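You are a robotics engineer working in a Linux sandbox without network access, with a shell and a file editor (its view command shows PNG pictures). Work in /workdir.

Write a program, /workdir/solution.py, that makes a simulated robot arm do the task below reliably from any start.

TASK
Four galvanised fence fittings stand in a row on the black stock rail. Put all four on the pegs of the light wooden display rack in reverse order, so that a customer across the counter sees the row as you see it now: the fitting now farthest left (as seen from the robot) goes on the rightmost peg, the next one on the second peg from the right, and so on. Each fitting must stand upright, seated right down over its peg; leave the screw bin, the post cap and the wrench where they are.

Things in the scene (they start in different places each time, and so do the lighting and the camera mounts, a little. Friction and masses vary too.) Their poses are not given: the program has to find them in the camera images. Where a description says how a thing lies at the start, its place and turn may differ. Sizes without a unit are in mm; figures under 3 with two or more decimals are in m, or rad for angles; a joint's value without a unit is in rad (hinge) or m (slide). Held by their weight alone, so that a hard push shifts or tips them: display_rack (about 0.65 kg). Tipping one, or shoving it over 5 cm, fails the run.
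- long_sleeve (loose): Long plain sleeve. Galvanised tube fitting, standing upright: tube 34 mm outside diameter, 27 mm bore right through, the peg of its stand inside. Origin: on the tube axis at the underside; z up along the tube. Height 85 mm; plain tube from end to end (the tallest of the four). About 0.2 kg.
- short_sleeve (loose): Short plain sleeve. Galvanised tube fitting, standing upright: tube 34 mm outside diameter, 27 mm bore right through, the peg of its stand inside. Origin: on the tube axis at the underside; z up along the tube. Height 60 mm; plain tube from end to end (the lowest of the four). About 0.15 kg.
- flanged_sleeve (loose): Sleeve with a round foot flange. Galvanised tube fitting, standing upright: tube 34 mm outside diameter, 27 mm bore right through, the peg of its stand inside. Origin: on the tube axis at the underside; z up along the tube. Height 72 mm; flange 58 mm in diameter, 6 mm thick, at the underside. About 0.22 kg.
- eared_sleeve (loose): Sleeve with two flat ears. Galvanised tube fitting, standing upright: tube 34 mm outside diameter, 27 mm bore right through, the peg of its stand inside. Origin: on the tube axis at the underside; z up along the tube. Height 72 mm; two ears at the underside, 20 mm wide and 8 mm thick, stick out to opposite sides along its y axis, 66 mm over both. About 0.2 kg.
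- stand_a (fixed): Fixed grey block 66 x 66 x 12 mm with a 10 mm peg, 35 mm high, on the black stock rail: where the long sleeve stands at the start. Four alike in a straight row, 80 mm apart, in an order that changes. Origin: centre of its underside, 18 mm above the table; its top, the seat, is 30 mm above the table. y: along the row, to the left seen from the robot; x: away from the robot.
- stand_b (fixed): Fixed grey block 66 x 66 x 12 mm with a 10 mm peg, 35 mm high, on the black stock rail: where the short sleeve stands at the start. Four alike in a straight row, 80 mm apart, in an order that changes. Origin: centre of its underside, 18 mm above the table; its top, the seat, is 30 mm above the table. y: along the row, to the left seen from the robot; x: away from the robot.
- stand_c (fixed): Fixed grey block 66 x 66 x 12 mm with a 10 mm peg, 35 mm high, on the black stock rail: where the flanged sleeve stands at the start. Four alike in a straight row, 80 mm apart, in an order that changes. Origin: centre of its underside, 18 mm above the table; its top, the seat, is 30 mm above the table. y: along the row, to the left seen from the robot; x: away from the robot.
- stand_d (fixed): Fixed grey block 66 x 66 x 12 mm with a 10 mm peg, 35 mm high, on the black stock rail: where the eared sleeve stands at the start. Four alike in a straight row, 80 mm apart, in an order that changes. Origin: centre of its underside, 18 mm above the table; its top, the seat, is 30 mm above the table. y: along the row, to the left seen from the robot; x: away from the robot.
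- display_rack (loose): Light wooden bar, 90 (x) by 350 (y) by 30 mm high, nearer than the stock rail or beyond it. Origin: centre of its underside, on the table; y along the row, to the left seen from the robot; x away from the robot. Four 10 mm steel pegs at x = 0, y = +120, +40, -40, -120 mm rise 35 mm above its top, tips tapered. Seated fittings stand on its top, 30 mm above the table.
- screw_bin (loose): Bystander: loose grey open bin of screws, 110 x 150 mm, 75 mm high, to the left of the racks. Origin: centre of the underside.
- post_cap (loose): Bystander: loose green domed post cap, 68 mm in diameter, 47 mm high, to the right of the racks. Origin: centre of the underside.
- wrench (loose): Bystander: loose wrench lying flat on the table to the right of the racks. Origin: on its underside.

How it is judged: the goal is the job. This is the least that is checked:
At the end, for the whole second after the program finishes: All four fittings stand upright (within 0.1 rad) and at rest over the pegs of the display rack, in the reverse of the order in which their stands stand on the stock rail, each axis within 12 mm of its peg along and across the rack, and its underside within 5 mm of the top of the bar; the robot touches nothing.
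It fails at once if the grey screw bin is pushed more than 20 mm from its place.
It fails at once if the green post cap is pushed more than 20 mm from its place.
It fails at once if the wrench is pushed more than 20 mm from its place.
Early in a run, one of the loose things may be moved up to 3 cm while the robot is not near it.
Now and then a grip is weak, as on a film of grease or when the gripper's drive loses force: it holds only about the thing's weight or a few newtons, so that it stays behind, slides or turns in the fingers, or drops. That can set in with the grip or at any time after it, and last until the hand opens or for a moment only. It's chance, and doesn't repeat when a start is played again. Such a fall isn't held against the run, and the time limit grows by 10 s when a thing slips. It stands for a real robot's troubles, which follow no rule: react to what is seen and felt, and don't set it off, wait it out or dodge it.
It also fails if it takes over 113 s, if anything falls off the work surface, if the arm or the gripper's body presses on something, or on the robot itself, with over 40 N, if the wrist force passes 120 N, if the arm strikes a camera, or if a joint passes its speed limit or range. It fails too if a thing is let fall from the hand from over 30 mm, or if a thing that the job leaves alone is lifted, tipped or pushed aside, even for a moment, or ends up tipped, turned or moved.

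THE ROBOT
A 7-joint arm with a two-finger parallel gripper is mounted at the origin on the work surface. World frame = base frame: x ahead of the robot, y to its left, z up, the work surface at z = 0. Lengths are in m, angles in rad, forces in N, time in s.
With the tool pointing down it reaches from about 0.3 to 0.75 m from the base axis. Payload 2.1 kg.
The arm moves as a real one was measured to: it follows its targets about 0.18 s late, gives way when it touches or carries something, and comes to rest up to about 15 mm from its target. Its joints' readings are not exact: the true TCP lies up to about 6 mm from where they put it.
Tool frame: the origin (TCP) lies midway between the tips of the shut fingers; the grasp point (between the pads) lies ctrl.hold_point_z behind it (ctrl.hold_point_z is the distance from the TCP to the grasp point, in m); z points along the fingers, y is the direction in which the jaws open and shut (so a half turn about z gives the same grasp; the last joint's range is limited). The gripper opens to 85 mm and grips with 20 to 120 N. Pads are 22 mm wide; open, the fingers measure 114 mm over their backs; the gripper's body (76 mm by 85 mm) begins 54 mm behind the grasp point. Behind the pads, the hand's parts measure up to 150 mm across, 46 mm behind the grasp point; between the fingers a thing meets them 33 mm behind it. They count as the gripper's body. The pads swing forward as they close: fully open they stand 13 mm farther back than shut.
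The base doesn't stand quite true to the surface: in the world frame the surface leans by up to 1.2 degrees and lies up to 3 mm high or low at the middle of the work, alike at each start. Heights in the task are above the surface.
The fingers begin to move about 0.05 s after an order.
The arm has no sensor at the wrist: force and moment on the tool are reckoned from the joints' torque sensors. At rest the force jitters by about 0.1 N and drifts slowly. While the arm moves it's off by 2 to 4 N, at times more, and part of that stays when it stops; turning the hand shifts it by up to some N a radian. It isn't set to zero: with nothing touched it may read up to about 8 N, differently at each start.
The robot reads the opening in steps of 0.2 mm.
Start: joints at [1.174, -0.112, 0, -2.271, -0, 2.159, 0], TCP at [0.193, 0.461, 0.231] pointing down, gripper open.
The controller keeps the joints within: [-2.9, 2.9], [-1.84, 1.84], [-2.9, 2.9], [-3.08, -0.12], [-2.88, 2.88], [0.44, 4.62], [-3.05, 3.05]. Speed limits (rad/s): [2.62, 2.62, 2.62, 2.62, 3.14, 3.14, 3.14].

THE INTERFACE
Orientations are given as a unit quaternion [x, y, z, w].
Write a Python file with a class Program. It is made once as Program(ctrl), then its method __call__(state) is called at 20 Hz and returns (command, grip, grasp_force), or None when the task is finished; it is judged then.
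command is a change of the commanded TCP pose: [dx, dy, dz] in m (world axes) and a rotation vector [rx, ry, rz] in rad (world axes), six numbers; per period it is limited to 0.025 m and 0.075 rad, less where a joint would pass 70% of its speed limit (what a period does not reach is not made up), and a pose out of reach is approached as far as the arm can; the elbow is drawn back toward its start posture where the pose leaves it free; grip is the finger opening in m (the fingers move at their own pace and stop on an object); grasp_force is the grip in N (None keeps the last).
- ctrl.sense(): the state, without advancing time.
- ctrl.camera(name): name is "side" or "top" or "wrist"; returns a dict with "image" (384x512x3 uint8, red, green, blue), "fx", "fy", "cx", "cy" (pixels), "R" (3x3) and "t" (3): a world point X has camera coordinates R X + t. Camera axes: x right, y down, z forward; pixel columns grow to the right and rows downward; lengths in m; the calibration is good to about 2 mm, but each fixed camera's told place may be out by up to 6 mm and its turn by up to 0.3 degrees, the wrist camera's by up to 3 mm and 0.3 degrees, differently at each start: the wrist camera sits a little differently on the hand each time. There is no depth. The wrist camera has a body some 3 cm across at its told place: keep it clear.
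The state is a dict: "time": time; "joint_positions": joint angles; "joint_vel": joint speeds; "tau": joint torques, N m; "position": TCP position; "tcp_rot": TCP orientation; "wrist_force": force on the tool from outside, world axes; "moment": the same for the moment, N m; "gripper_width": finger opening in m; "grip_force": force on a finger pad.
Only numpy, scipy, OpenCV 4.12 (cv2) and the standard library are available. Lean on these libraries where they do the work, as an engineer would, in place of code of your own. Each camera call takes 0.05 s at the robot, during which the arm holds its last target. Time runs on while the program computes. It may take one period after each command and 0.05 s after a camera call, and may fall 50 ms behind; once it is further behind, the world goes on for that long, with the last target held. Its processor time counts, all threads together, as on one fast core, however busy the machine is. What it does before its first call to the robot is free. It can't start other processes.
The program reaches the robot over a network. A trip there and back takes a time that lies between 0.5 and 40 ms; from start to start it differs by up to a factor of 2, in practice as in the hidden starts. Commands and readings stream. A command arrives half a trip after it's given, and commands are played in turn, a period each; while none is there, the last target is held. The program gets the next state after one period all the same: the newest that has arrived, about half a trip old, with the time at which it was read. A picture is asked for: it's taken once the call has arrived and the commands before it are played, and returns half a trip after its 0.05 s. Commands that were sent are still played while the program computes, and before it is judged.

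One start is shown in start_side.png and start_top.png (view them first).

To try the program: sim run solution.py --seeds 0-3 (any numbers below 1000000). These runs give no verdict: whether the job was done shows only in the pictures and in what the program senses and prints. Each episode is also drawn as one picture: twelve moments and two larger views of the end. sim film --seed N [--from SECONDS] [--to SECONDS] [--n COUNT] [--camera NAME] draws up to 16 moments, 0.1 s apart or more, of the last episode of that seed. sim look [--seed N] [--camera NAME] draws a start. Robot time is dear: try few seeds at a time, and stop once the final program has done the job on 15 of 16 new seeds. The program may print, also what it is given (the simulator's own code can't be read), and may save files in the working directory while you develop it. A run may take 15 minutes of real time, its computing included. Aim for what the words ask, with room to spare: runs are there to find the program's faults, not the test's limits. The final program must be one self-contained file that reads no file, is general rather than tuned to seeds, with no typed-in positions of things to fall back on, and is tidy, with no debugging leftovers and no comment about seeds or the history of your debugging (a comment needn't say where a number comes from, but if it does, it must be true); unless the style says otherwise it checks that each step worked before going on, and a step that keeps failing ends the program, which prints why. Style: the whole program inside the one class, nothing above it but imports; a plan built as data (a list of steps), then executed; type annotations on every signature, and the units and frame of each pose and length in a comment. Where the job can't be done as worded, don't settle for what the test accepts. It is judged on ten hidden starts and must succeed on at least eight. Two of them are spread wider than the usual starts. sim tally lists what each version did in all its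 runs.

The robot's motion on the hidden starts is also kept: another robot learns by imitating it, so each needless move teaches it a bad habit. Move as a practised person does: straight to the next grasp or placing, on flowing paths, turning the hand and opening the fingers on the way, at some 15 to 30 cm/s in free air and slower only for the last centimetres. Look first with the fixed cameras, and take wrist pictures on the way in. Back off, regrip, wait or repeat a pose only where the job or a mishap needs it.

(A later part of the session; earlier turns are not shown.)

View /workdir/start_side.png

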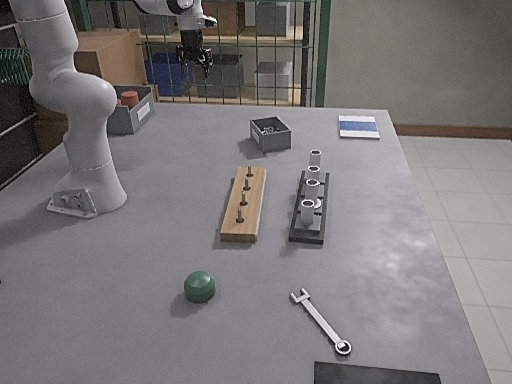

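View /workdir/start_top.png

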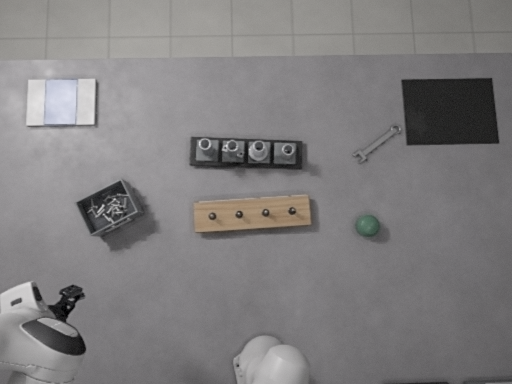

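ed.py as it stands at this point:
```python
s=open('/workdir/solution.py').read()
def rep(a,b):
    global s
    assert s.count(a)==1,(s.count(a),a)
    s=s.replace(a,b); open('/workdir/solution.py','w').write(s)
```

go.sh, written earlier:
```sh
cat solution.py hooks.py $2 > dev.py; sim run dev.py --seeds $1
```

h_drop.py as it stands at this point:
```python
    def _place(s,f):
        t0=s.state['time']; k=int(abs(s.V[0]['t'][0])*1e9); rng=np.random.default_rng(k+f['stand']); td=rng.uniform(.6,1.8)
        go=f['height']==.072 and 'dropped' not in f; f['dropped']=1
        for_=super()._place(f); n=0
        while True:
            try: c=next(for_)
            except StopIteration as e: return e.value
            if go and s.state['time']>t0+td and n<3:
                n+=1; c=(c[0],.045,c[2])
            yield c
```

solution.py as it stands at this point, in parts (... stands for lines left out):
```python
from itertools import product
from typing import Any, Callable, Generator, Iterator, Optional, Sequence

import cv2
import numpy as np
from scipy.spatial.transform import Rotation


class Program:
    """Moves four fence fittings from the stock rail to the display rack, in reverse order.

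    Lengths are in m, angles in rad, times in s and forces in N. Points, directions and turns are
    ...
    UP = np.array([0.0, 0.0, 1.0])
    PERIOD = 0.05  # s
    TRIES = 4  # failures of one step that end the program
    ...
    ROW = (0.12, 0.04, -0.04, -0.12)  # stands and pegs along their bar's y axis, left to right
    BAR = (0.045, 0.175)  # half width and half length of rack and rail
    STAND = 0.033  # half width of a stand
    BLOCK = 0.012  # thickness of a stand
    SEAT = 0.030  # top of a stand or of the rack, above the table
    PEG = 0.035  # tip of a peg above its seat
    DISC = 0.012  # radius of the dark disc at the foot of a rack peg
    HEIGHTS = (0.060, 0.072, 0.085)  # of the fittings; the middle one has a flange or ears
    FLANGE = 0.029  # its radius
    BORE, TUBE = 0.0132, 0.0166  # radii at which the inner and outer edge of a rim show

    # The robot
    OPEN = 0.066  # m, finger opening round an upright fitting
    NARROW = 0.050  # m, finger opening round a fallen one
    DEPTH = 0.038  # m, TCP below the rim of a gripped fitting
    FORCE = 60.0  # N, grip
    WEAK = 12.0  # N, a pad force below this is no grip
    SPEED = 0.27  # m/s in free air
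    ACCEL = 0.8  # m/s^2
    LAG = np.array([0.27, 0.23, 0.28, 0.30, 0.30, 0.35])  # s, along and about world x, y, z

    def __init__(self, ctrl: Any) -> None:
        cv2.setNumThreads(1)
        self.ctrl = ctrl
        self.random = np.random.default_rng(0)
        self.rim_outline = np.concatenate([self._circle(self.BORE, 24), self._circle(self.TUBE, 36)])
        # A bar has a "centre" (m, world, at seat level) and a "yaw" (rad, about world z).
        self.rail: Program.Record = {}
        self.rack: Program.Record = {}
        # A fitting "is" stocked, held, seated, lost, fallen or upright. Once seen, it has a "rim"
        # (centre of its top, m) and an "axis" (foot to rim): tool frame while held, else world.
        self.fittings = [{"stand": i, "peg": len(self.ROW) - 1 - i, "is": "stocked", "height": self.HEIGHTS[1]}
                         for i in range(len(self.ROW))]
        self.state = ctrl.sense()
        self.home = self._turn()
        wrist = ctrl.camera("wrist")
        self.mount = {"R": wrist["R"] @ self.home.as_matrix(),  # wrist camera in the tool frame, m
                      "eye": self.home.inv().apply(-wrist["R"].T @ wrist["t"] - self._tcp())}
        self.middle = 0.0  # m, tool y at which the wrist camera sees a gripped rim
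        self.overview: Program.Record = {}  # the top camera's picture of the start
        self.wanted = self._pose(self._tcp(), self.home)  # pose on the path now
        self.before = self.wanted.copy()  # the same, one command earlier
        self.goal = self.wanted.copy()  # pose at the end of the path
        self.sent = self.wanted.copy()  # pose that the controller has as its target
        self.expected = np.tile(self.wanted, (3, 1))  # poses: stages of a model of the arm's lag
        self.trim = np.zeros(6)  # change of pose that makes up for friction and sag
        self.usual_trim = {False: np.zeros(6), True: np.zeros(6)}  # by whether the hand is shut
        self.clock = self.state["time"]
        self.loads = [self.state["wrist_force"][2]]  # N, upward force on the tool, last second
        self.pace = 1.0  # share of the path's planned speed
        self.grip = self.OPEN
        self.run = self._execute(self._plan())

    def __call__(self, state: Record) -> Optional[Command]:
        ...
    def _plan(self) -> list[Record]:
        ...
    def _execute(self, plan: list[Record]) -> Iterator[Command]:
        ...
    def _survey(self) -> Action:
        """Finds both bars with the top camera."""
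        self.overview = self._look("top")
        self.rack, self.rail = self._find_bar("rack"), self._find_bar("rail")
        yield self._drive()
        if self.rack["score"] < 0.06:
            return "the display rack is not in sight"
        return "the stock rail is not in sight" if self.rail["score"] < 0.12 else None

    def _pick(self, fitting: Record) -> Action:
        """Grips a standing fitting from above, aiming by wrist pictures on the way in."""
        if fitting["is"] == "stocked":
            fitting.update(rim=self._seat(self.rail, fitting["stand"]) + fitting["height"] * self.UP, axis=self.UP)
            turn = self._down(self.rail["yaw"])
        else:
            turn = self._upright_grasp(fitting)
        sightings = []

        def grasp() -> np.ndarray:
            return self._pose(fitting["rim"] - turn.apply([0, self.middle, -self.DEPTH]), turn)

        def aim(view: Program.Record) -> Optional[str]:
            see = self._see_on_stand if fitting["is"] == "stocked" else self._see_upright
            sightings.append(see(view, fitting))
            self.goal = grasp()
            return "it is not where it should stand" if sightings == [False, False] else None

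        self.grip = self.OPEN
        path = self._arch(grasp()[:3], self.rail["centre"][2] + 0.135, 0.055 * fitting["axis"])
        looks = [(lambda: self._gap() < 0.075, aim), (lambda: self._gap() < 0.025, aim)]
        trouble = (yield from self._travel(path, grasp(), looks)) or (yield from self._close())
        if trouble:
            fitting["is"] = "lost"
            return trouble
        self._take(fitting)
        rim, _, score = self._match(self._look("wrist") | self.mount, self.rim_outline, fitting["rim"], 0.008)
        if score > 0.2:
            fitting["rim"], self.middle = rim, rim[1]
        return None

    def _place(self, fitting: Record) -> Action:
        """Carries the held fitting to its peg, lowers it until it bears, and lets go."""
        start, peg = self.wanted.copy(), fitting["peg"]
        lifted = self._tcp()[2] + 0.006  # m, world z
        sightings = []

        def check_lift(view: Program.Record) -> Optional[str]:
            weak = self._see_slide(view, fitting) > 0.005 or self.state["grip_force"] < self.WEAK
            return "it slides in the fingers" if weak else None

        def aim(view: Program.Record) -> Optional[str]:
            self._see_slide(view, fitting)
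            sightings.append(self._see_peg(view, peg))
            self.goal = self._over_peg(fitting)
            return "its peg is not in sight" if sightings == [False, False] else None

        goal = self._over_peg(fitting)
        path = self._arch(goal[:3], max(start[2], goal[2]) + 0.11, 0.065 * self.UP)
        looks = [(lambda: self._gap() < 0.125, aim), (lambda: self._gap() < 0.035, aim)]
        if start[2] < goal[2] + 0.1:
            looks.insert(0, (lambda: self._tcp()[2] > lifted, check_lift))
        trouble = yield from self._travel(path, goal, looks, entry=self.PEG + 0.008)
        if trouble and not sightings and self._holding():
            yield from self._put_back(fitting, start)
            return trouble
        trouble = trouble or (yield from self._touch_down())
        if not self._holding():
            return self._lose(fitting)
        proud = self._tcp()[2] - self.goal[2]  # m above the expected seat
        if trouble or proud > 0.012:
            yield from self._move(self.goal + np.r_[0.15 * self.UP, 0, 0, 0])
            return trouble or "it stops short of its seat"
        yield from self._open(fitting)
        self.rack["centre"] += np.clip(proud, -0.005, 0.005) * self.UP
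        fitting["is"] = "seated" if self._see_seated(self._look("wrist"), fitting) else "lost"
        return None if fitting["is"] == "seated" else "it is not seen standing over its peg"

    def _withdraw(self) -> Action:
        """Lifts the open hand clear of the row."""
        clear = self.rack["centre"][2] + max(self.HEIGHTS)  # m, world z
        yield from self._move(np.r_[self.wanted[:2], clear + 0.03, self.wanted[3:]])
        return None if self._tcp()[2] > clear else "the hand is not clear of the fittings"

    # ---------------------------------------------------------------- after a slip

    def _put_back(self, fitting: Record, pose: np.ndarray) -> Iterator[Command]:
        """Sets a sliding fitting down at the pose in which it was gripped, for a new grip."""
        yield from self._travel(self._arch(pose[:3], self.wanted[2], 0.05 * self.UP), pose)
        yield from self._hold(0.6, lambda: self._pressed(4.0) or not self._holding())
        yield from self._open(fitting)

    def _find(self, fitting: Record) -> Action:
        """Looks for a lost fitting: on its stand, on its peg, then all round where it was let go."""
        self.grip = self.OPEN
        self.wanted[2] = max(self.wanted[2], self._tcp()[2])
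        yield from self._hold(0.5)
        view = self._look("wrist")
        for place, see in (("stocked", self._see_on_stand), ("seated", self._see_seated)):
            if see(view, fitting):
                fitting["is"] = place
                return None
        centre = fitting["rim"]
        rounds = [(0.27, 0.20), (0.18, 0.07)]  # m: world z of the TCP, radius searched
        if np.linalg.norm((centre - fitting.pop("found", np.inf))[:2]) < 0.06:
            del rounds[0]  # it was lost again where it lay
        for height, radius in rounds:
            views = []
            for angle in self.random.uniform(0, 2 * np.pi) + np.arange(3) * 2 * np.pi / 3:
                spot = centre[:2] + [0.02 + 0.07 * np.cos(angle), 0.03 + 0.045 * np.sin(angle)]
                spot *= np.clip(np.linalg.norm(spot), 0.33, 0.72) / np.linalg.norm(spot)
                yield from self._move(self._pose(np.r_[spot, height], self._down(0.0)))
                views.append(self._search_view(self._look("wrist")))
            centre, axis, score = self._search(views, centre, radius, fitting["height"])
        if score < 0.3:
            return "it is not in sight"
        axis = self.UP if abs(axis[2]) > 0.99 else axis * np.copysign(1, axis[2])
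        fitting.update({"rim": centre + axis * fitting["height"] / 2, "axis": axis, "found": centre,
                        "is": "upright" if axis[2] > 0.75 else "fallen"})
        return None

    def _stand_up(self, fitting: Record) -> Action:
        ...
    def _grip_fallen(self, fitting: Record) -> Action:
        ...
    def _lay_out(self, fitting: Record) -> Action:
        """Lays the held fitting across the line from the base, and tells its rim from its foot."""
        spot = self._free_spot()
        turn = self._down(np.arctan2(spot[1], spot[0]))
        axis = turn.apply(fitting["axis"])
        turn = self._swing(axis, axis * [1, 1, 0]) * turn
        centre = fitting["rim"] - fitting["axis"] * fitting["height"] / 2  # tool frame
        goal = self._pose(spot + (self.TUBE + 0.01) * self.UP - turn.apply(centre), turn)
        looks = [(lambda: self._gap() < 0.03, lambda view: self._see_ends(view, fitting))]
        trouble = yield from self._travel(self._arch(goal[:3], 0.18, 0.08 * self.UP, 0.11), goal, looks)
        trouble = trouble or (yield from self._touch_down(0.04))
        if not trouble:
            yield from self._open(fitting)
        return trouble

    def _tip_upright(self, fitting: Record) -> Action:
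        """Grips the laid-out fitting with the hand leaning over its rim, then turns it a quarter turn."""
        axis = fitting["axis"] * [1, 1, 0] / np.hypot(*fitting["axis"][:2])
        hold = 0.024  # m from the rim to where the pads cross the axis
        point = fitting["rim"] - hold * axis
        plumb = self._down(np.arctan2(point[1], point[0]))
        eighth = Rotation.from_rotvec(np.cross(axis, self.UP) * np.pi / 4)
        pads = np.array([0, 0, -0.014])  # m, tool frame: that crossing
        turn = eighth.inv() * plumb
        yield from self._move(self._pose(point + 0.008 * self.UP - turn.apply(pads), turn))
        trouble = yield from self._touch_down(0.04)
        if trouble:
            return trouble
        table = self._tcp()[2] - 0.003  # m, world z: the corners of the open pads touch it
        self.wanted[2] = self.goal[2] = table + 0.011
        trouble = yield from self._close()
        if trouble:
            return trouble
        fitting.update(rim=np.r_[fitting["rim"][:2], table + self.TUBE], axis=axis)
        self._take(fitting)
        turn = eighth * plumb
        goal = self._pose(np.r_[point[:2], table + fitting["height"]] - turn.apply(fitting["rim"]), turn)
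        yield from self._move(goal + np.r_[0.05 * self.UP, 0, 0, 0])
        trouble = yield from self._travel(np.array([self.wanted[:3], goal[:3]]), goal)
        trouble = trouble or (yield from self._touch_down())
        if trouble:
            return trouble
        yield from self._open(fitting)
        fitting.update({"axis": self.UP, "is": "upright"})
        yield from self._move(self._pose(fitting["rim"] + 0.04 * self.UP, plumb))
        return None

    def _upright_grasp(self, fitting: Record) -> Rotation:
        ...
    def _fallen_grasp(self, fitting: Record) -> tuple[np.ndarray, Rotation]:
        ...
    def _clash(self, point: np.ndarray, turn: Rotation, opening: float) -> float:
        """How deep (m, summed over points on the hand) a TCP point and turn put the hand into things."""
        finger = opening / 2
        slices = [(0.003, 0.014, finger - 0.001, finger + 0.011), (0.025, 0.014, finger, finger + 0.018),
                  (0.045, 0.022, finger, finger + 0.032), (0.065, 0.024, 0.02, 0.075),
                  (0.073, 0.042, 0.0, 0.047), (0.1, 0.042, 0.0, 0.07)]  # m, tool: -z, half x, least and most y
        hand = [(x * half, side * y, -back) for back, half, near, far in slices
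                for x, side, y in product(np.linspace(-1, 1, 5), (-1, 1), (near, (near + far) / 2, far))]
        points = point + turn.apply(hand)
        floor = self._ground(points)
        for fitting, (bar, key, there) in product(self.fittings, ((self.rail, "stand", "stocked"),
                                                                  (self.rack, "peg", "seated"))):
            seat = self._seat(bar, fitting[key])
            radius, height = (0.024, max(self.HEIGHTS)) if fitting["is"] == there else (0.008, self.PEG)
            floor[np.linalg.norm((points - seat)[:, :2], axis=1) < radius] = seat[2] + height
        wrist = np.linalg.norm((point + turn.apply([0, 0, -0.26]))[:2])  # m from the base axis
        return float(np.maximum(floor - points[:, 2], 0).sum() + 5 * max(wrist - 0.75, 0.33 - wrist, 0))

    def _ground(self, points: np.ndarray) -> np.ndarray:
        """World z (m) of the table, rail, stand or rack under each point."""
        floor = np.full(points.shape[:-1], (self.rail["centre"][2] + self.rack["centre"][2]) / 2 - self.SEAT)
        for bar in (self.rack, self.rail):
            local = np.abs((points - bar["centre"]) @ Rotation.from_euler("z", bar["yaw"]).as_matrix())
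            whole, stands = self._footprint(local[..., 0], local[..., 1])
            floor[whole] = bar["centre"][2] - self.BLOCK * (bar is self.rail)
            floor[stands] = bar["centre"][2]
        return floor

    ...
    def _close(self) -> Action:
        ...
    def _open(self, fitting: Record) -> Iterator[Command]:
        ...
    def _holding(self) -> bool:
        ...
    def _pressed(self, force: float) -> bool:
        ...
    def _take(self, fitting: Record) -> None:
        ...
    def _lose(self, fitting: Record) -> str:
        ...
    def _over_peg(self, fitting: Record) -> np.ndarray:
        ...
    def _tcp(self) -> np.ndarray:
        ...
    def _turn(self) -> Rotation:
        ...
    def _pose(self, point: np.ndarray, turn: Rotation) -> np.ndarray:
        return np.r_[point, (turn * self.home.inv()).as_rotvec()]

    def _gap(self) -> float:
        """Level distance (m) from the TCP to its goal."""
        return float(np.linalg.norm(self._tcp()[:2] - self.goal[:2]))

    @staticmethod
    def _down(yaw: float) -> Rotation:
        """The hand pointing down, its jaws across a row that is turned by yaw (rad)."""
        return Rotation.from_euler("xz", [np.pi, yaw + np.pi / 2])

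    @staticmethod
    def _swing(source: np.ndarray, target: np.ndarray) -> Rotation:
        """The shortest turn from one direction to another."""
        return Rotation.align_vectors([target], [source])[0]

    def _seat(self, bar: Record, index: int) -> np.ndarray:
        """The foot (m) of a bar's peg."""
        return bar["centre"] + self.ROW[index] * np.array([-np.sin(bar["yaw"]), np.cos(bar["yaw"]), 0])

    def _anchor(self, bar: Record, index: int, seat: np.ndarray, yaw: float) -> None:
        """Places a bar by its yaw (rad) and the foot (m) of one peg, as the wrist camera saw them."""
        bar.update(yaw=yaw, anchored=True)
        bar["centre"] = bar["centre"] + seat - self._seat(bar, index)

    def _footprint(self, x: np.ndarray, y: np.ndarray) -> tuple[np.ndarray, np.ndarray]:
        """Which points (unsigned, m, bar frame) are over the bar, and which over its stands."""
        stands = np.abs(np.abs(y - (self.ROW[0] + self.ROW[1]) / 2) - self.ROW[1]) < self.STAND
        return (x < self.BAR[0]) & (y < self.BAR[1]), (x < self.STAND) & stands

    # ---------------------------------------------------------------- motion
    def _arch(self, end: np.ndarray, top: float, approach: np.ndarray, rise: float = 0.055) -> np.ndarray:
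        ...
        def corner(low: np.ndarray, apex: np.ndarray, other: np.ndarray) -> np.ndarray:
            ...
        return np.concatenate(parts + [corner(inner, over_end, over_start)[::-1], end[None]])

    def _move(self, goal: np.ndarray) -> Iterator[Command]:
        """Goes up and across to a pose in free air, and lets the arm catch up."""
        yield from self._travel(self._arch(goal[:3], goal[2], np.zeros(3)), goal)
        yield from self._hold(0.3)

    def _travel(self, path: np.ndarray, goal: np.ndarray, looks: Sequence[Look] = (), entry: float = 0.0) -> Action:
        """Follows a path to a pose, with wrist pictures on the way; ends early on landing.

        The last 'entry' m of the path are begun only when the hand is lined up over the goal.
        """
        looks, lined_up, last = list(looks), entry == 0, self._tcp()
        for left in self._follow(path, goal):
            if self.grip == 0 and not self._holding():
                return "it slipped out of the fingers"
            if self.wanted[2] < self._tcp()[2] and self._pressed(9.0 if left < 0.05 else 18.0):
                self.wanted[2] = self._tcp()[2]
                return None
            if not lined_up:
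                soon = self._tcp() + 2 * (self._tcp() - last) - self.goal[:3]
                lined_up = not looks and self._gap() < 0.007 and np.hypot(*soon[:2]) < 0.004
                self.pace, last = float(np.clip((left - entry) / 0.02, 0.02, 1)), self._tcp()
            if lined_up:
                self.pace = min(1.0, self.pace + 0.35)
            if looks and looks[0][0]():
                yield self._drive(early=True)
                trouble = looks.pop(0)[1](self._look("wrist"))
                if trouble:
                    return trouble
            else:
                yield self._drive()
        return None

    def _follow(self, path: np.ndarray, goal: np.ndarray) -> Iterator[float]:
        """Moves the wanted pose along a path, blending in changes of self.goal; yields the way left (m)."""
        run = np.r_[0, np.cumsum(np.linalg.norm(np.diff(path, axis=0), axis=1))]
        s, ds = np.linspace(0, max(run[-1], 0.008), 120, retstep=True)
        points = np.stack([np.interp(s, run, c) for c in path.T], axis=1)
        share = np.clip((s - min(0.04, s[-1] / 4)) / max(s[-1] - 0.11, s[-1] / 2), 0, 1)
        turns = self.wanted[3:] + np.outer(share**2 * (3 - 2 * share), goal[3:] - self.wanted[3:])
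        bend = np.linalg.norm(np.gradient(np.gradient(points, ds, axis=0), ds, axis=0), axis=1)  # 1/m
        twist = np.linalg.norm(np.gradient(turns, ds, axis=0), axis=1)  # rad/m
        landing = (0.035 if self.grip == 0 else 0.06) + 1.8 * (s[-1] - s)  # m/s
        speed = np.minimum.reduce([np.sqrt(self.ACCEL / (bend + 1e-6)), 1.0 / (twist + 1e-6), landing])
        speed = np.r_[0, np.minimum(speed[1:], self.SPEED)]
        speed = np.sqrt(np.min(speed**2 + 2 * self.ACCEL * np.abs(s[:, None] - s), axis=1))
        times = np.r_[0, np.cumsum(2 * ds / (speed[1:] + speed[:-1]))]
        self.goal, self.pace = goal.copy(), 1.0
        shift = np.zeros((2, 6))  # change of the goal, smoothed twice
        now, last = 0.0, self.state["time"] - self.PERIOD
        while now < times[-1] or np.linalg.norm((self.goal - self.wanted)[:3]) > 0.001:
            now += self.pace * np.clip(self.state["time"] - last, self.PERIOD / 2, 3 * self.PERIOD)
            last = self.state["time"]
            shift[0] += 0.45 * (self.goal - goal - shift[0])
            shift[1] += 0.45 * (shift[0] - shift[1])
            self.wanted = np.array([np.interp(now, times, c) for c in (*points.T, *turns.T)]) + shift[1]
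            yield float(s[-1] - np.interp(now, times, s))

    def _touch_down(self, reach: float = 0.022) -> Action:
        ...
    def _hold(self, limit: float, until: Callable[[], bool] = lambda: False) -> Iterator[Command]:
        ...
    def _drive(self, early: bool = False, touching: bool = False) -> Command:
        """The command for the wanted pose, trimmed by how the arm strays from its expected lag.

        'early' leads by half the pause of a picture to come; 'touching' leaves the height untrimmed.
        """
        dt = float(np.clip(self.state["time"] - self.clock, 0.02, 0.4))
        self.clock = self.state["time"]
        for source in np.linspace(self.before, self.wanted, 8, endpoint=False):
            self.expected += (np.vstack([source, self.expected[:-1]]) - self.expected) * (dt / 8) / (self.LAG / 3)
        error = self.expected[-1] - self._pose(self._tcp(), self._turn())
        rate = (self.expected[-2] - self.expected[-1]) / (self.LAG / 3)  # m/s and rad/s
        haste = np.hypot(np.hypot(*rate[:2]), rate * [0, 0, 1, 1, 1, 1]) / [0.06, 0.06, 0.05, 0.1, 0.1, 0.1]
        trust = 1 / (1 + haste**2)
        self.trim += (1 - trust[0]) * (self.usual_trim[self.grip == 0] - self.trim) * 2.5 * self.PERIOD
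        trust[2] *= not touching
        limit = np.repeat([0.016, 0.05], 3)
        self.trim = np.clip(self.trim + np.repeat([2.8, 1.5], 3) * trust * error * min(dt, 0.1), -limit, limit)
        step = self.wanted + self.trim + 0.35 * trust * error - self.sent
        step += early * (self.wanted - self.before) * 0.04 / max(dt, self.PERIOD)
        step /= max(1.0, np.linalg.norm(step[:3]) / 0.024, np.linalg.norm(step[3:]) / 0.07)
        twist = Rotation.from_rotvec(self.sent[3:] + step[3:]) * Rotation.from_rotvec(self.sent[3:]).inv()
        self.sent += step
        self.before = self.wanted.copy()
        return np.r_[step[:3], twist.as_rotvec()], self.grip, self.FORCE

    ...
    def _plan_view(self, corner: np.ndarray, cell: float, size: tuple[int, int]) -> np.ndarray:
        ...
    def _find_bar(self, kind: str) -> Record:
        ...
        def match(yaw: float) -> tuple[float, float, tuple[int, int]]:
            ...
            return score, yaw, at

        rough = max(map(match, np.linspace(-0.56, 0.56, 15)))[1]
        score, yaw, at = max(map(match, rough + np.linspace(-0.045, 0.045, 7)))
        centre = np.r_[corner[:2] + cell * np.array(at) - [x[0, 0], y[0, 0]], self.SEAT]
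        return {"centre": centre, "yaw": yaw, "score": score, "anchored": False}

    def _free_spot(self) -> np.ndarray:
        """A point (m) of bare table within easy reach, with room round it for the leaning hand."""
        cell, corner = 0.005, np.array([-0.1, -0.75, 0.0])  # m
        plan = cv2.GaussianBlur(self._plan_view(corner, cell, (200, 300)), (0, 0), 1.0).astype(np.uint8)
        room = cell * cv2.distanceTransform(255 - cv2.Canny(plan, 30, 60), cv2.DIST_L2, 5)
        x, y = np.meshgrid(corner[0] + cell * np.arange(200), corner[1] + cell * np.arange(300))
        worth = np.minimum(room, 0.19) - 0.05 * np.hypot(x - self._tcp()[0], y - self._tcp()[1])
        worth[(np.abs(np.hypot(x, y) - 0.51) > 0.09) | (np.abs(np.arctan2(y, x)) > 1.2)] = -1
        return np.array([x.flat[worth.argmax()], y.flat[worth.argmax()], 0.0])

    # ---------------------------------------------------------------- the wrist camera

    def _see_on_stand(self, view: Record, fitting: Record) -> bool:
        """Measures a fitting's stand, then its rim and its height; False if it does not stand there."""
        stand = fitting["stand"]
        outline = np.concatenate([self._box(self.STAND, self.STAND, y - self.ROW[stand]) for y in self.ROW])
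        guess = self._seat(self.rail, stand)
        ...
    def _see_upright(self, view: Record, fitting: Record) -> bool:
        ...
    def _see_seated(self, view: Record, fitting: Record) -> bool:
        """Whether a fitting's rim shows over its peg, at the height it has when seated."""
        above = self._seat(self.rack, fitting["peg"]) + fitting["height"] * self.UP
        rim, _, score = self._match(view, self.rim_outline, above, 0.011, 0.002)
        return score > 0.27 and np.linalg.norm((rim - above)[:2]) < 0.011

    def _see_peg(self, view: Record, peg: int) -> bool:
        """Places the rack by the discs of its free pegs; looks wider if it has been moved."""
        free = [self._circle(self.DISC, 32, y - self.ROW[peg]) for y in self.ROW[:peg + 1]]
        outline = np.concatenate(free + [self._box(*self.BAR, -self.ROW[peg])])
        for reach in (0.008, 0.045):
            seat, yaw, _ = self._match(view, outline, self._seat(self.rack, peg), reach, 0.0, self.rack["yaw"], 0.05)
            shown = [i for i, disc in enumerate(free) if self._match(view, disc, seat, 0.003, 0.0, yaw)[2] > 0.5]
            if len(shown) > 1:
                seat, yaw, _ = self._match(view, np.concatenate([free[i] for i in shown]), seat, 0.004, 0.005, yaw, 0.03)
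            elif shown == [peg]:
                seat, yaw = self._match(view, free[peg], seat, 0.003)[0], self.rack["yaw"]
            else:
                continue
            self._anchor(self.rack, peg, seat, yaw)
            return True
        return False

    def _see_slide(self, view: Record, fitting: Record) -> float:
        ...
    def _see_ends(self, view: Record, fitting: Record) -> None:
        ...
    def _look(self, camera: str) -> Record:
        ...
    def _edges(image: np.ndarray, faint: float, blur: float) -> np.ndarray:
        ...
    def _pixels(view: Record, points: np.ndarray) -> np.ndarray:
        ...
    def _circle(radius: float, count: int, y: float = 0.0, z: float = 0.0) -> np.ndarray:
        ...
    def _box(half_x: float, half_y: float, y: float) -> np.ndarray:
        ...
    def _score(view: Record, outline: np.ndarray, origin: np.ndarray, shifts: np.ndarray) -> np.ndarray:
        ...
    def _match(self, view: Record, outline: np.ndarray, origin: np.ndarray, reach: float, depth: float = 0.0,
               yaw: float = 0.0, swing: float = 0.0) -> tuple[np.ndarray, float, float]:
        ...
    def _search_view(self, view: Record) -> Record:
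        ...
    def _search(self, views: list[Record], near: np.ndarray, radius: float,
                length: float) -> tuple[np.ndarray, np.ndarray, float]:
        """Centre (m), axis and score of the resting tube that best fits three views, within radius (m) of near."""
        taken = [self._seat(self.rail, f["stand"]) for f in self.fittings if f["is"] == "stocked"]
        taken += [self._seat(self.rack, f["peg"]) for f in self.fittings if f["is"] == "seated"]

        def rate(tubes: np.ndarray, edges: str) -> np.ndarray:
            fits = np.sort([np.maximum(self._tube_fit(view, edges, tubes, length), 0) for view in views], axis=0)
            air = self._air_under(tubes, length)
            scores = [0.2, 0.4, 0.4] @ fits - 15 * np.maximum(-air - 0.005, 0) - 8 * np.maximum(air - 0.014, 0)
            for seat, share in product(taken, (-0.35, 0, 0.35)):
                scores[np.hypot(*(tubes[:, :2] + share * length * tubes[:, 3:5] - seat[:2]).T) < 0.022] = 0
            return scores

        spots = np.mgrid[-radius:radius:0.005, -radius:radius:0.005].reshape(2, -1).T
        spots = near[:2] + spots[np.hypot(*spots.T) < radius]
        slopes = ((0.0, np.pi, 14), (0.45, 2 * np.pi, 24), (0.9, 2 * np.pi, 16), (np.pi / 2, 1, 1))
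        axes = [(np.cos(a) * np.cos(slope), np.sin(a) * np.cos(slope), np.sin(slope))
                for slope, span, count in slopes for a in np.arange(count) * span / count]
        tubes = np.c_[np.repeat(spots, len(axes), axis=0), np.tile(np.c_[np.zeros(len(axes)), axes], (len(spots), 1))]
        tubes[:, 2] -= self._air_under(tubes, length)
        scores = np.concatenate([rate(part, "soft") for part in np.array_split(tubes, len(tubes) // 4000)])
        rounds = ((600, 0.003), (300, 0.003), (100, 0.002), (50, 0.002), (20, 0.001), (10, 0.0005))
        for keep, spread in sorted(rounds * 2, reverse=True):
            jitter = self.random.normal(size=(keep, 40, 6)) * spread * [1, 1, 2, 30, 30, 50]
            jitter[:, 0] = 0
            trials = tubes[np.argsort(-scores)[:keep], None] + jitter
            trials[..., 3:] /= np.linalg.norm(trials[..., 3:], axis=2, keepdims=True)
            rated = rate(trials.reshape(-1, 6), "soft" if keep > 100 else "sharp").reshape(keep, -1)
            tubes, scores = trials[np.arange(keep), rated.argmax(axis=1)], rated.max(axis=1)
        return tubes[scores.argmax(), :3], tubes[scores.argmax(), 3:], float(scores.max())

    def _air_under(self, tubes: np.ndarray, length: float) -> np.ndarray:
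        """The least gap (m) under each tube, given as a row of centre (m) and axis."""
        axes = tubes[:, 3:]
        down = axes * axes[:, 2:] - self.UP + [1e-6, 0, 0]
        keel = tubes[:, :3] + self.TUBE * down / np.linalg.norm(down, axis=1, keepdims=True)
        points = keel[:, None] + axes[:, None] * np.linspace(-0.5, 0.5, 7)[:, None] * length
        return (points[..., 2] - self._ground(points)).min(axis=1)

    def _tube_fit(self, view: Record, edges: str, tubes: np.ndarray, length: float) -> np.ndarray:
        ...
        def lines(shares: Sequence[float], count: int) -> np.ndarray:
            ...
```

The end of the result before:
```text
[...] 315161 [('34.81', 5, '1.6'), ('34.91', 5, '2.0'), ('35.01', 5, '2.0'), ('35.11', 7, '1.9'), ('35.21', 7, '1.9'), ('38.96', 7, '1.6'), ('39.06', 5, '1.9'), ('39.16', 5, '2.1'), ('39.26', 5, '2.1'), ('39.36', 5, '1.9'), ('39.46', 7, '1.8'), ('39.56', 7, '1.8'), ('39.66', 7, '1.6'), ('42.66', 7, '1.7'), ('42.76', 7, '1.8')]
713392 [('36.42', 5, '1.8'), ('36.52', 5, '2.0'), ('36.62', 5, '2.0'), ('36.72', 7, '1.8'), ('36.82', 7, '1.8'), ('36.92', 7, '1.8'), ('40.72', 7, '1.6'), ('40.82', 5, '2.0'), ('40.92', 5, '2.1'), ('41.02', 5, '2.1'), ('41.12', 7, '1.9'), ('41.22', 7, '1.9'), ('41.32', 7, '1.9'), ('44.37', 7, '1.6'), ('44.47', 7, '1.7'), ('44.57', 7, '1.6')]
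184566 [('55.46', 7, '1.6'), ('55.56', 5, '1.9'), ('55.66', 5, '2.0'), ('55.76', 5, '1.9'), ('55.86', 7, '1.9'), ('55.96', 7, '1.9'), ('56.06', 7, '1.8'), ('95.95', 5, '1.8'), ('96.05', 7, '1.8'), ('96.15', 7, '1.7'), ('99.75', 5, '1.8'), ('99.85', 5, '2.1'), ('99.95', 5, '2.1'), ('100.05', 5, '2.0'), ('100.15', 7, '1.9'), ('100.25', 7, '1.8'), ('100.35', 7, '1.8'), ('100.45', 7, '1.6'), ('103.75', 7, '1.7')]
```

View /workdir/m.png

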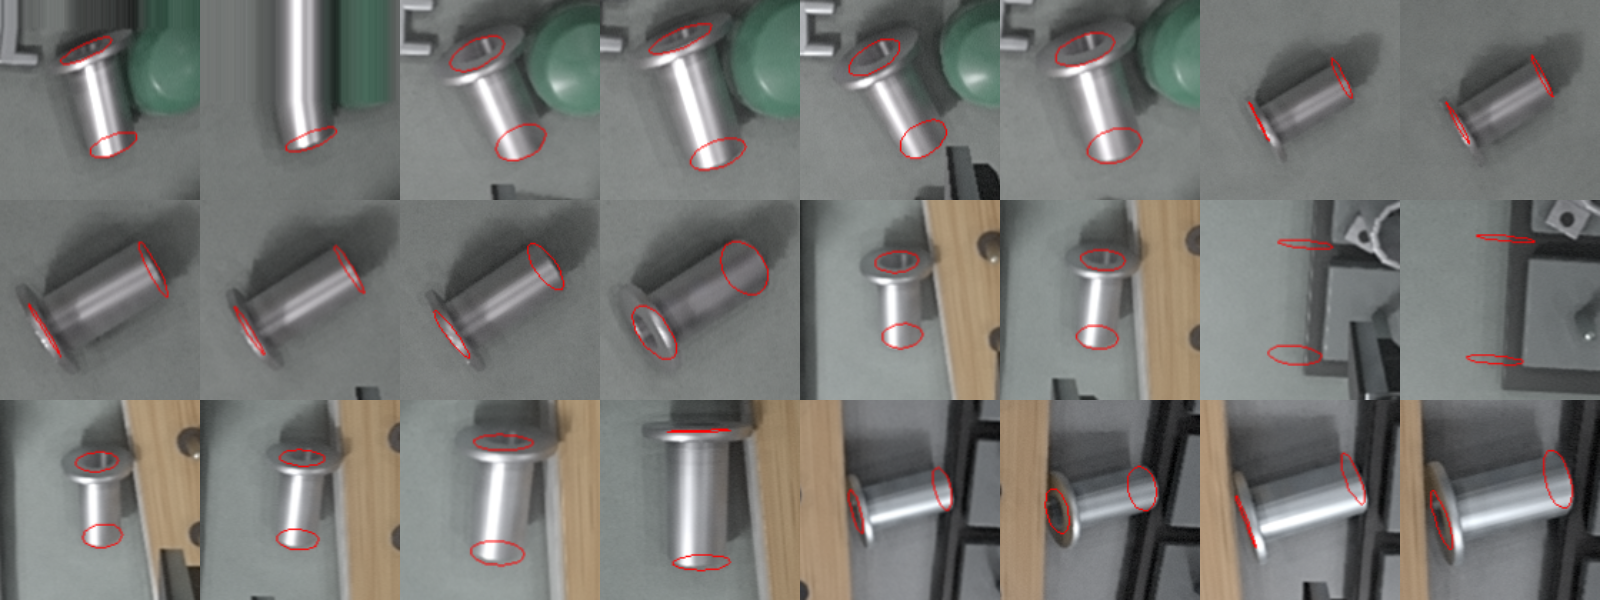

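```bash
cd /workdir; python3 - <<'E'
from ed import rep
import ed
rep('''            air = self._air_under(tubes, length)
            scores = [0.2, 0.4, 0.4] @ fits - 15 * np.maximum(-air - 0.005, 0) - 8 * np.maximum(air - 0.014, 0)
''','''            low, high = self._air_under(tubes, length)
            sunk, afloat = np.maximum(-low - 0.005, 0), np.maximum(low - 0.014, 0)  # m
            unpropped = np.clip(high - low - 0.009, 0, 0.01) * (np.abs(tubes[:, 5]) < 0.9)  # m
            scores = [0.2, 0.4, 0.4] @ fits - 15 * sunk - 8 * afloat - 6 * unpropped
''')
rep("tubes[:, 2] -= self._air_under(tubes, length)","tubes[:, 2] -= self._air_under(tubes, length)[0]")
rep('"""The least gap (m) under each tube, given as a row of centre (m) and axis."""','"""The least gap (m) under either half of each tube, smaller first; a tube is a centre (m) and an axis."""')
rep("        return (points[..., 2] - self._ground(points)).min(axis=1)\n","""        air = points[..., 2] - self._ground(points)
        return np.sort([air[:, :3].min(axis=1), air[:, 4:].min(axis=1)], axis=0)
""")
rep("twist = np.linalg.norm(np.gradient(turns, ds, axis=0), axis=1)  # rad/m","twist = np.linalg.norm(np.gradient(turns, ds, axis=0) / self.SPIN, axis=1)  # s/m that turning needs")
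rep("    ACCEL = 0.8","    SPIN = np.array([0.65, 0.65, 1.1])  # rad/s about world x, y, z\n    ACCEL = 0.8")
rep("np.repeat([0.016, 0.05], 3)","np.repeat([0.022, 0.06], 3)")
rep("WEAK = 12.0  # N, a pad force below this is no grip","WEAK = 36.0  # N, a pad force below this means that the grip is failing")
rep("TRIES = 4","TRIES = 5")
rep('fitting["rim"], self.middle = rim, rim[1]','fitting["rim"], self.middle = rim, float(np.clip(rim[1], -0.004, 0.004))')
a=ed.s.index("    def _place("); b=ed.s.index("    def _withdraw")
rep(ed.s[a:b],'''    def _place(self, fitting: Record) -> Action:
        """Carries the held fitting to its peg, lowers it until it bears, and lets go."""
        start, goal = self._pose(self._tcp(), self._turn()), self._over_peg(fitting)
        from_seat = start[2] < goal[2] + 0.1
        neighbours = [other for other in self.fittings if other["peg"] == fitting["peg"] + 1]
        sightings = []

        def feel_lift() -> Optional[str]:
            low = from_seat and not sightings and self._tcp()[2] < start[2] + self.PEG
            return "the grip is weak" if low and self.state["grip_force"] < self.WEAK else None

        def see_lift(view: Program.Record) -> Optional[str]:
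            return "it slides in the fingers" if self._see_slide(view, fitting) > 0.005 else None

        def aim(view: Program.Record) -> Optional[str]:
            self._see_slide(view, fitting)
            # A flange may hide the peg; a neighbour seen in its place then shows that the rack has stayed.
            sightings.append(self._see_peg(view, fitting["peg"]) or any(self._see_seated(view, n) for n in neighbours))
            self.goal = self._over_peg(fitting)
            return "its peg is not in sight" if sightings == [False, False] else None

        path = self._arch(goal[:3], max(start[2] * from_seat, goal[2]) + 0.11, 0.065 * self.UP)
        looks = [(lambda: self._tcp()[2] > start[2] + 0.006, see_lift)] if from_seat else []
        looks += [(lambda: self._gap() < 0.125, aim), (lambda: self._gap() < 0.035, aim)]
        trouble = yield from self._travel(path, goal, looks, self.ENTRY, feel_lift)
        if trouble and not sightings and self._holding():
            yield from self._put_back(fitting, start)
            return trouble
        if not trouble:
            yield from self._touch_down()
        if not self._holding():
            return self._lose(fitting)
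        proud = self._tcp()[2] - self.goal[2]  # m above the expected seat
        if trouble or (proud > 0.012 and not self._see_seated(self._look("wrist"), fitting)):
            yield from self._move(self.goal + np.r_[0.15 * self.UP, 0, 0, 0])
            return trouble or "it stops short of its seat"
        yield from self._open(fitting)
        if not self._see_seated(self._look("wrist"), fitting):
            return "it is not seen standing over its peg"
        self.rack["centre"] += np.clip(proud, -0.003, 0.003) * self.UP
        fitting["is"] = "seated"
        return None

''')
rep("    FORCE = 60.0","    ENTRY = PEG + 0.008  # m above its seat, where a fitting must be lined up with the peg\n    FORCE = 60.0")
a=ed.s.index("    def _put_back("); b=ed.s.index("    def _find(")
rep(ed.s[a:b],'''    def _put_back(self, fitting: Record, pose: np.ndarray) -> Iterator[Command]:
        """Sets a fitting down at the pose in which it was gripped, centred on its stand if it was on it."""
        offset = (self._seat(self.rail, fitting["stand"]) - pose[:3] - self._turn().apply(fitting["rim"]))[:2]
        if np.linalg.norm(offset) < 0.015:
            pose[:2] += offset
        self.wanted = np.r_[pose[:2], self._tcp()[2], pose[3:]]
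        yield from self._hold(0.3, lambda: not self._holding())
        yield from self._travel(np.array([self.wanted[:3], pose[:3]]), pose, entry=self.ENTRY)
        yield from self._hold(0.6, lambda: self._tcp()[2] < pose[2] + 0.003 or self._pressed(4.0) or not self._holding())
        yield from self._open(fitting)

''')
rep('''        yield from self._hold(0.5)
        view''','''        yield from self._hold(0.5, lambda: self.state["gripper_width"] > self.OPEN - 0.005)
        view''')
rep('''    def _travel(self, path: np.ndarray, goal: np.ndarray, looks: Sequence[Look] = (), entry: float = 0.0) -> Action:
        """Follows a path to a pose, with wrist pictures on the way; ends early on landing.
''','''    def _travel(self, path: np.ndarray, goal: np.ndarray, looks: Sequence[Look] = (), entry: float = 0.0,
                alarm: Callable[[], Optional[str]] = lambda: None) -> Action:
        """Follows a path to a pose, with wrist pictures on the way; ends early on an alarm or on landing.
''')
rep('''        looks, lined_up, last = list(looks), entry == 0, self._tcp()
''','''        looks, lined_up, last, waited = list(looks), entry == 0, self._tcp(), 0.0
''')
rep('''            if self.wanted[2] < self._tcp()[2] and self._pressed''','''            if alarm():
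                return alarm()
            if self.wanted[2] < self._tcp()[2] and self._pressed''')
rep('''                lined_up = not looks and self._gap() < 0.007 and np.hypot(*soon[:2]) < 0.004
                self.pace, last = float(np.clip((left - entry) / 0.02, 0.02, 1)), self._tcp()
''','''                lined_up = waited > 2.0 or (not looks and self._gap() < 0.007 and np.hypot(*soon[:2]) < 0.004)
                self.pace, last = float(np.clip((left - entry) / 0.02, 0.02, 1)), self._tcp()
                waited += (1 - self.pace) * self.PERIOD
''')
rep('''        yield from self._move(self._pose(point + 0.008 * self.UP - turn.apply(pads), turn))
        trouble = yield from self._touch_down(0.04)''','''        yield from self._move(self._pose(point + 0.005 * self.UP - turn.apply(pads), turn))
        trouble = yield from self._touch_down(0.08)''')
rep("self._touch_down(0.04)","self._touch_down(0.05)")
rep("rim, _, score = self._match(view, self.rim_outline, above, 0.011, 0.002)","rim, _, score = self._match(view, self.rim_outline, above, 0.011, 0.004)")
rep("seat, 0.003, 0.0, yaw)[2] > 0.5]","seat, 0.003, 0.0, yaw)[2] > least]")
rep("for reach in (0.008, 0.045):","for reach, least in ((0.008, 0.4), (0.045, 0.5)):  # m, and the score that a disc needs")
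# bystanders
a=ed.s.index("    def _free_spot("); b=ed.s.index("    # ---------------------------------------------------------------- the wrist camera")
rep(ed.s[a:b],'''    def _map_table(self) -> Record:
        """A grid of table "points" (m), the free "room" (m) round each, and the points that "bystanders" cover."""
        cell, corner = 0.005, np.array([-0.1, -0.75, 0.02])  # m
        plan = cv2.GaussianBlur(self._plan_view(corner, cell, (200, 300)), (0, 0), 1.0)
        edges = cv2.Canny(plan.astype(np.uint8), 30, 60)
        room = cell * cv2.distanceTransform(255 - edges, cv2.DIST_L2, 5)
        points = np.dstack([*np.meshgrid(np.arange(200), np.arange(300)), 0 * room]) * cell + corner * [1, 1, 0]
        for bar in (self.rack, self.rail):
            edges[self._footprint(*(self._across_and_along(bar, points) - 0.03))[0]] = 0
        for contour in cv2.findContours(cv2.dilate(edges, None), cv2.RETR_EXTERNAL, cv2.CHAIN_APPROX_SIMPLE)[0]:
            cv2.fillConvexPoly(edges, cv2.convexHull(contour), 255)
        return {"points": points, "room": room, "bystanders": KDTree(points[cv2.erode(edges, None) > 0][:, :2])}

    def _free_spot(self) -> np.ndarray:
        """A point (m) of bare table within easy reach, with room round it for the leaning hand."""
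        points = self.table["points"].reshape(-1, 3)
        worth = np.minimum(self.table["room"].ravel(), 0.19) - 0.05 * np.linalg.norm(points - self._tcp(), axis=1)
        x, y = points[:, :2].T
        worth[(np.abs(np.hypot(x, y) - 0.51) > 0.09) | (np.abs(np.arctan2(y, x)) > 1.2)] = -1
        return points[worth.argmax()]

''')
rep("from scipy.spatial.transform","from scipy.spatial import KDTree\nfrom scipy.spatial.transform")
rep('''            local = np.abs((points - bar["centre"]) @ Rotation.from_euler("z", bar["yaw"]).as_matrix())
            whole, stands = self._footprint(local[..., 0], local[..., 1])
''','''            whole, stands = self._footprint(*self._across_and_along(bar, points))
''')
rep('''    def _footprint(''','''    @staticmethod
    def _across_and_along(bar: Record, points: np.ndarray) -> np.ndarray:
        """Unsigned x and y (m) of points in a bar's frame."""
        local = (points - bar["centre"]) @ Rotation.from_euler("z", bar["yaw"]).as_matrix()[:, :2]
        return np.abs(np.moveaxis(local, -1, 0))

    def _footprint(''')
rep('''        floor = self._ground(points)
''','''        floor = self._ground(points)
        floor[self.table["bystanders"].query(points[:, :2], distance_upper_bound=0.004)[0] < np.inf] = 0.075
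''')
rep('''self._find_bar("rail")
''','''self._find_bar("rail")
        self.table = self._map_table()
''')
rep('''        self.wanted = self._pose(self._tcp(), self.home)''','''        self.table: Program.Record = {}  # a map of it
        self.wanted = self._pose(self._tcp(), self.home)''')
E
cat > h_misc.py <<'E'
    def _over_peg(s,f):
        g=super()._over_peg(f)
        if f['stand']==3 and f.get('n')==1: g[1]+=.015
        return g
    def _place(s,f):
        f['n']=f.get('n',0)+1; t0=s.state['time']; g=super()._place(f); n=0; w=s.state['gripper_width']; z0=s._tcp()[2]
        while True:
            try: c=next(g)
            except StopIteration as e: return e.value
            if f['n']==1:
                k=f['stand']
                if k==0 and s._tcp()[2]>z0+.004 and n<1: n+=1; c=(c[0],.04,c[2]); print(' inject lift slide',s.state['time'])
                if k==1 and s._tcp()[2]>z0+.09 and n<1: n+=1; c=(c[0],w+.002,c[2]); print(' inject carry slide',s.state['time'])
                if k==2 and s._gap()<.008 and n<3: n+=1; c=(c[0],.045,c[2]); print(' inject drop over peg',s.state['time'])
            yield c
    def _see_slide(s,v,f):
        r=super()._see_slide(v,f)
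        if r: print(' slide',s.state['time'],r)
        return r
E
sh go.sh 18-19 h_misc.py; sh go.sh 20-21 h_drop.py
```

```text
seed 18: ran (60.48 s, 6.13 s of it while the program computed)
  peaks (forces smoothed over 0.04 s; joint_speed as a share of its limit): {'wrist_N': 32.87, 'joint_speed': 0.64}
  printed:
    log /workdir/data/run_914691.pkl
     inject lift slide 4.2583
    5.1 s, seat fitting 1: the grip is weak
     inject carry slide 13.0583
     slide 13.4583 0.009
     inject drop over peg 19.5
     inject drop over peg 19.55
     inject drop over peg 19.6
    19.9 s, seat fitting 3: it slipped out of the fingers
     24.6 search 30 [461.   78.5  66.5] [-33.  19.  92.] 0.39
     30.4 search 33 [463.9  77.8  70.5] [-42.  23.  88.] 0.39
    42.1 s, seat fitting 4: it is not seen standing over its peg
     46.6 search 51 [475.3 160.1  63.6] [ -7.   6. 100.] 0.56
     53.0 search 54 [477.  165.1  66.5] [ -7.  -5. 100.] 0.48
    All four fittings are seated.
seed 19: ran (62.3 s, 2.54 s of it while the program computed)
  peaks (forces smoothed over 0.04 s; joint_speed as a share of its limit): {'wrist_N': 9.57, 'joint_speed': 0.45}
  printed:
    log /workdir/data/run_234154.pkl
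     inject lift slide 4.4917
    4.8 s, seat fitting 1: it slipped out of the fingers
     inject carry slide 13.95
     inject drop over peg 20.0833
     inject drop over peg 20.1333
     inject drop over peg 20.1833
    20.5 s, seat fitting 3: it slipped out of the fingers
     25.1 search 30 [495.2   4.4  65.7] [-75.  23.  62.] 0.4
     30.6 search 33 [495.7   6.7  71.1] [-73.  21.  65.] 0.4
     grasp [496.    7.8  55.1] [  -0.   -0. -100.] clash 0.000
     spot [280. 315.   0.]
     ends 33 0.085 [-75.9  -0.  -65.1] [-75.9  -0.  -65.1]
    59.8 s, seat fitting 4: it is not seen standing over its peg
    All four fittings are seated.
seed 18 drawn, picture: /workdir/pics/film_24_18.png
seed 19 drawn, picture: /workdir/pics/film_24_19.png
2 run
seed 20: ran (85.67 s, 7.09 s of it while the program computed)
  peaks (forces smoothed over 0.04 s; joint_speed as a share of its limit): {'wrist_N': 12.57, 'joint_speed': 0.62}
  printed:
    log /workdir/data/run_581722.pkl
    5.0 s, seat fitting 1: it slipped out of the fingers
     9.5 search 10 [533.5  21.8  37.3] [ -1.  -1. 100.] 0.64
     15.6 search 13 [531.3  21.8  35.5] [  0.  -0. 100.] 0.59
    37.6 s, seat fitting 4: it slipped out of the fingers
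     42.1 search 43 [511.6 219.   15.5] [ 87. -50.   4.] 0.61
     48.2 search 46 [512.3 218.   19.5] [-83.  54.  -9.] 0.57
     grasp [524.1 217.4  11.5] [-18.5  34.4 -92.1] clash 0.468
    52.0 s, stand fitting 4 up: the hand is held up on its way in
     57.0 search 50 [511.  226.   15.5] [-90.  44.   9.] 0.6
     grasp [524.1 229.8   8. ] [ -7.7  62.7 -77.5] clash 0.845
     spot [ 225. -355.    0.]
     ends 50 0.072 [96.5  0.  26.1] [96.5  0.  26.1]
    All four fittings are seated.
seed 21: ran (93.75 s, 6.22 s of it while the program computed)
  peaks (forces smoothed over 0.04 s; joint_speed as a share of its limit): {'wrist_N': 8.53, 'joint_speed': 0.49}
  printed:
    log /workdir/data/run_206793.pkl
    11.1 s, seat fitting 2: it slipped out of the fingers
     15.8 search 16 [624.4 107.   20.7] [56. 83.  5.] 0.41
     21.8 search 19 [623.5 109.1  17.1] [55. 83. 11.] 0.45
     grasp [612.8  99.5  -0.4] [   0.   -0. -100.] clash 0.000
     spot [295. 300.   0.]
     ends 19 0.072 [ 99.4   0.  -11.1] [-99.4  -0.   11.1]
    49.3 s, seat fitting 3: the grip is weak
    58.8 s, seat fitting 4: it slipped out of the fingers
     62.6 search 47 [636.1 199.9  19. ] [11. 99.  9.] 0.65
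     68.4 search 50 [636.6 203.1  20.7] [10. 99. 14.] 0.58
     grasp [637.1 203.    4.7] [   0.   -0. -100.] clash 0.000
     spot [295. 300.   0.]
     ends 50 0.072 [ 99.1   0.  -13.7] [ 99.1   0.  -13.7]
    All four fittings are seated.
seed 20 drawn, picture: /workdir/pics/film_26_20.png
seed 21 drawn, picture: /workdir/pics/film_26_21.png
2 run
```

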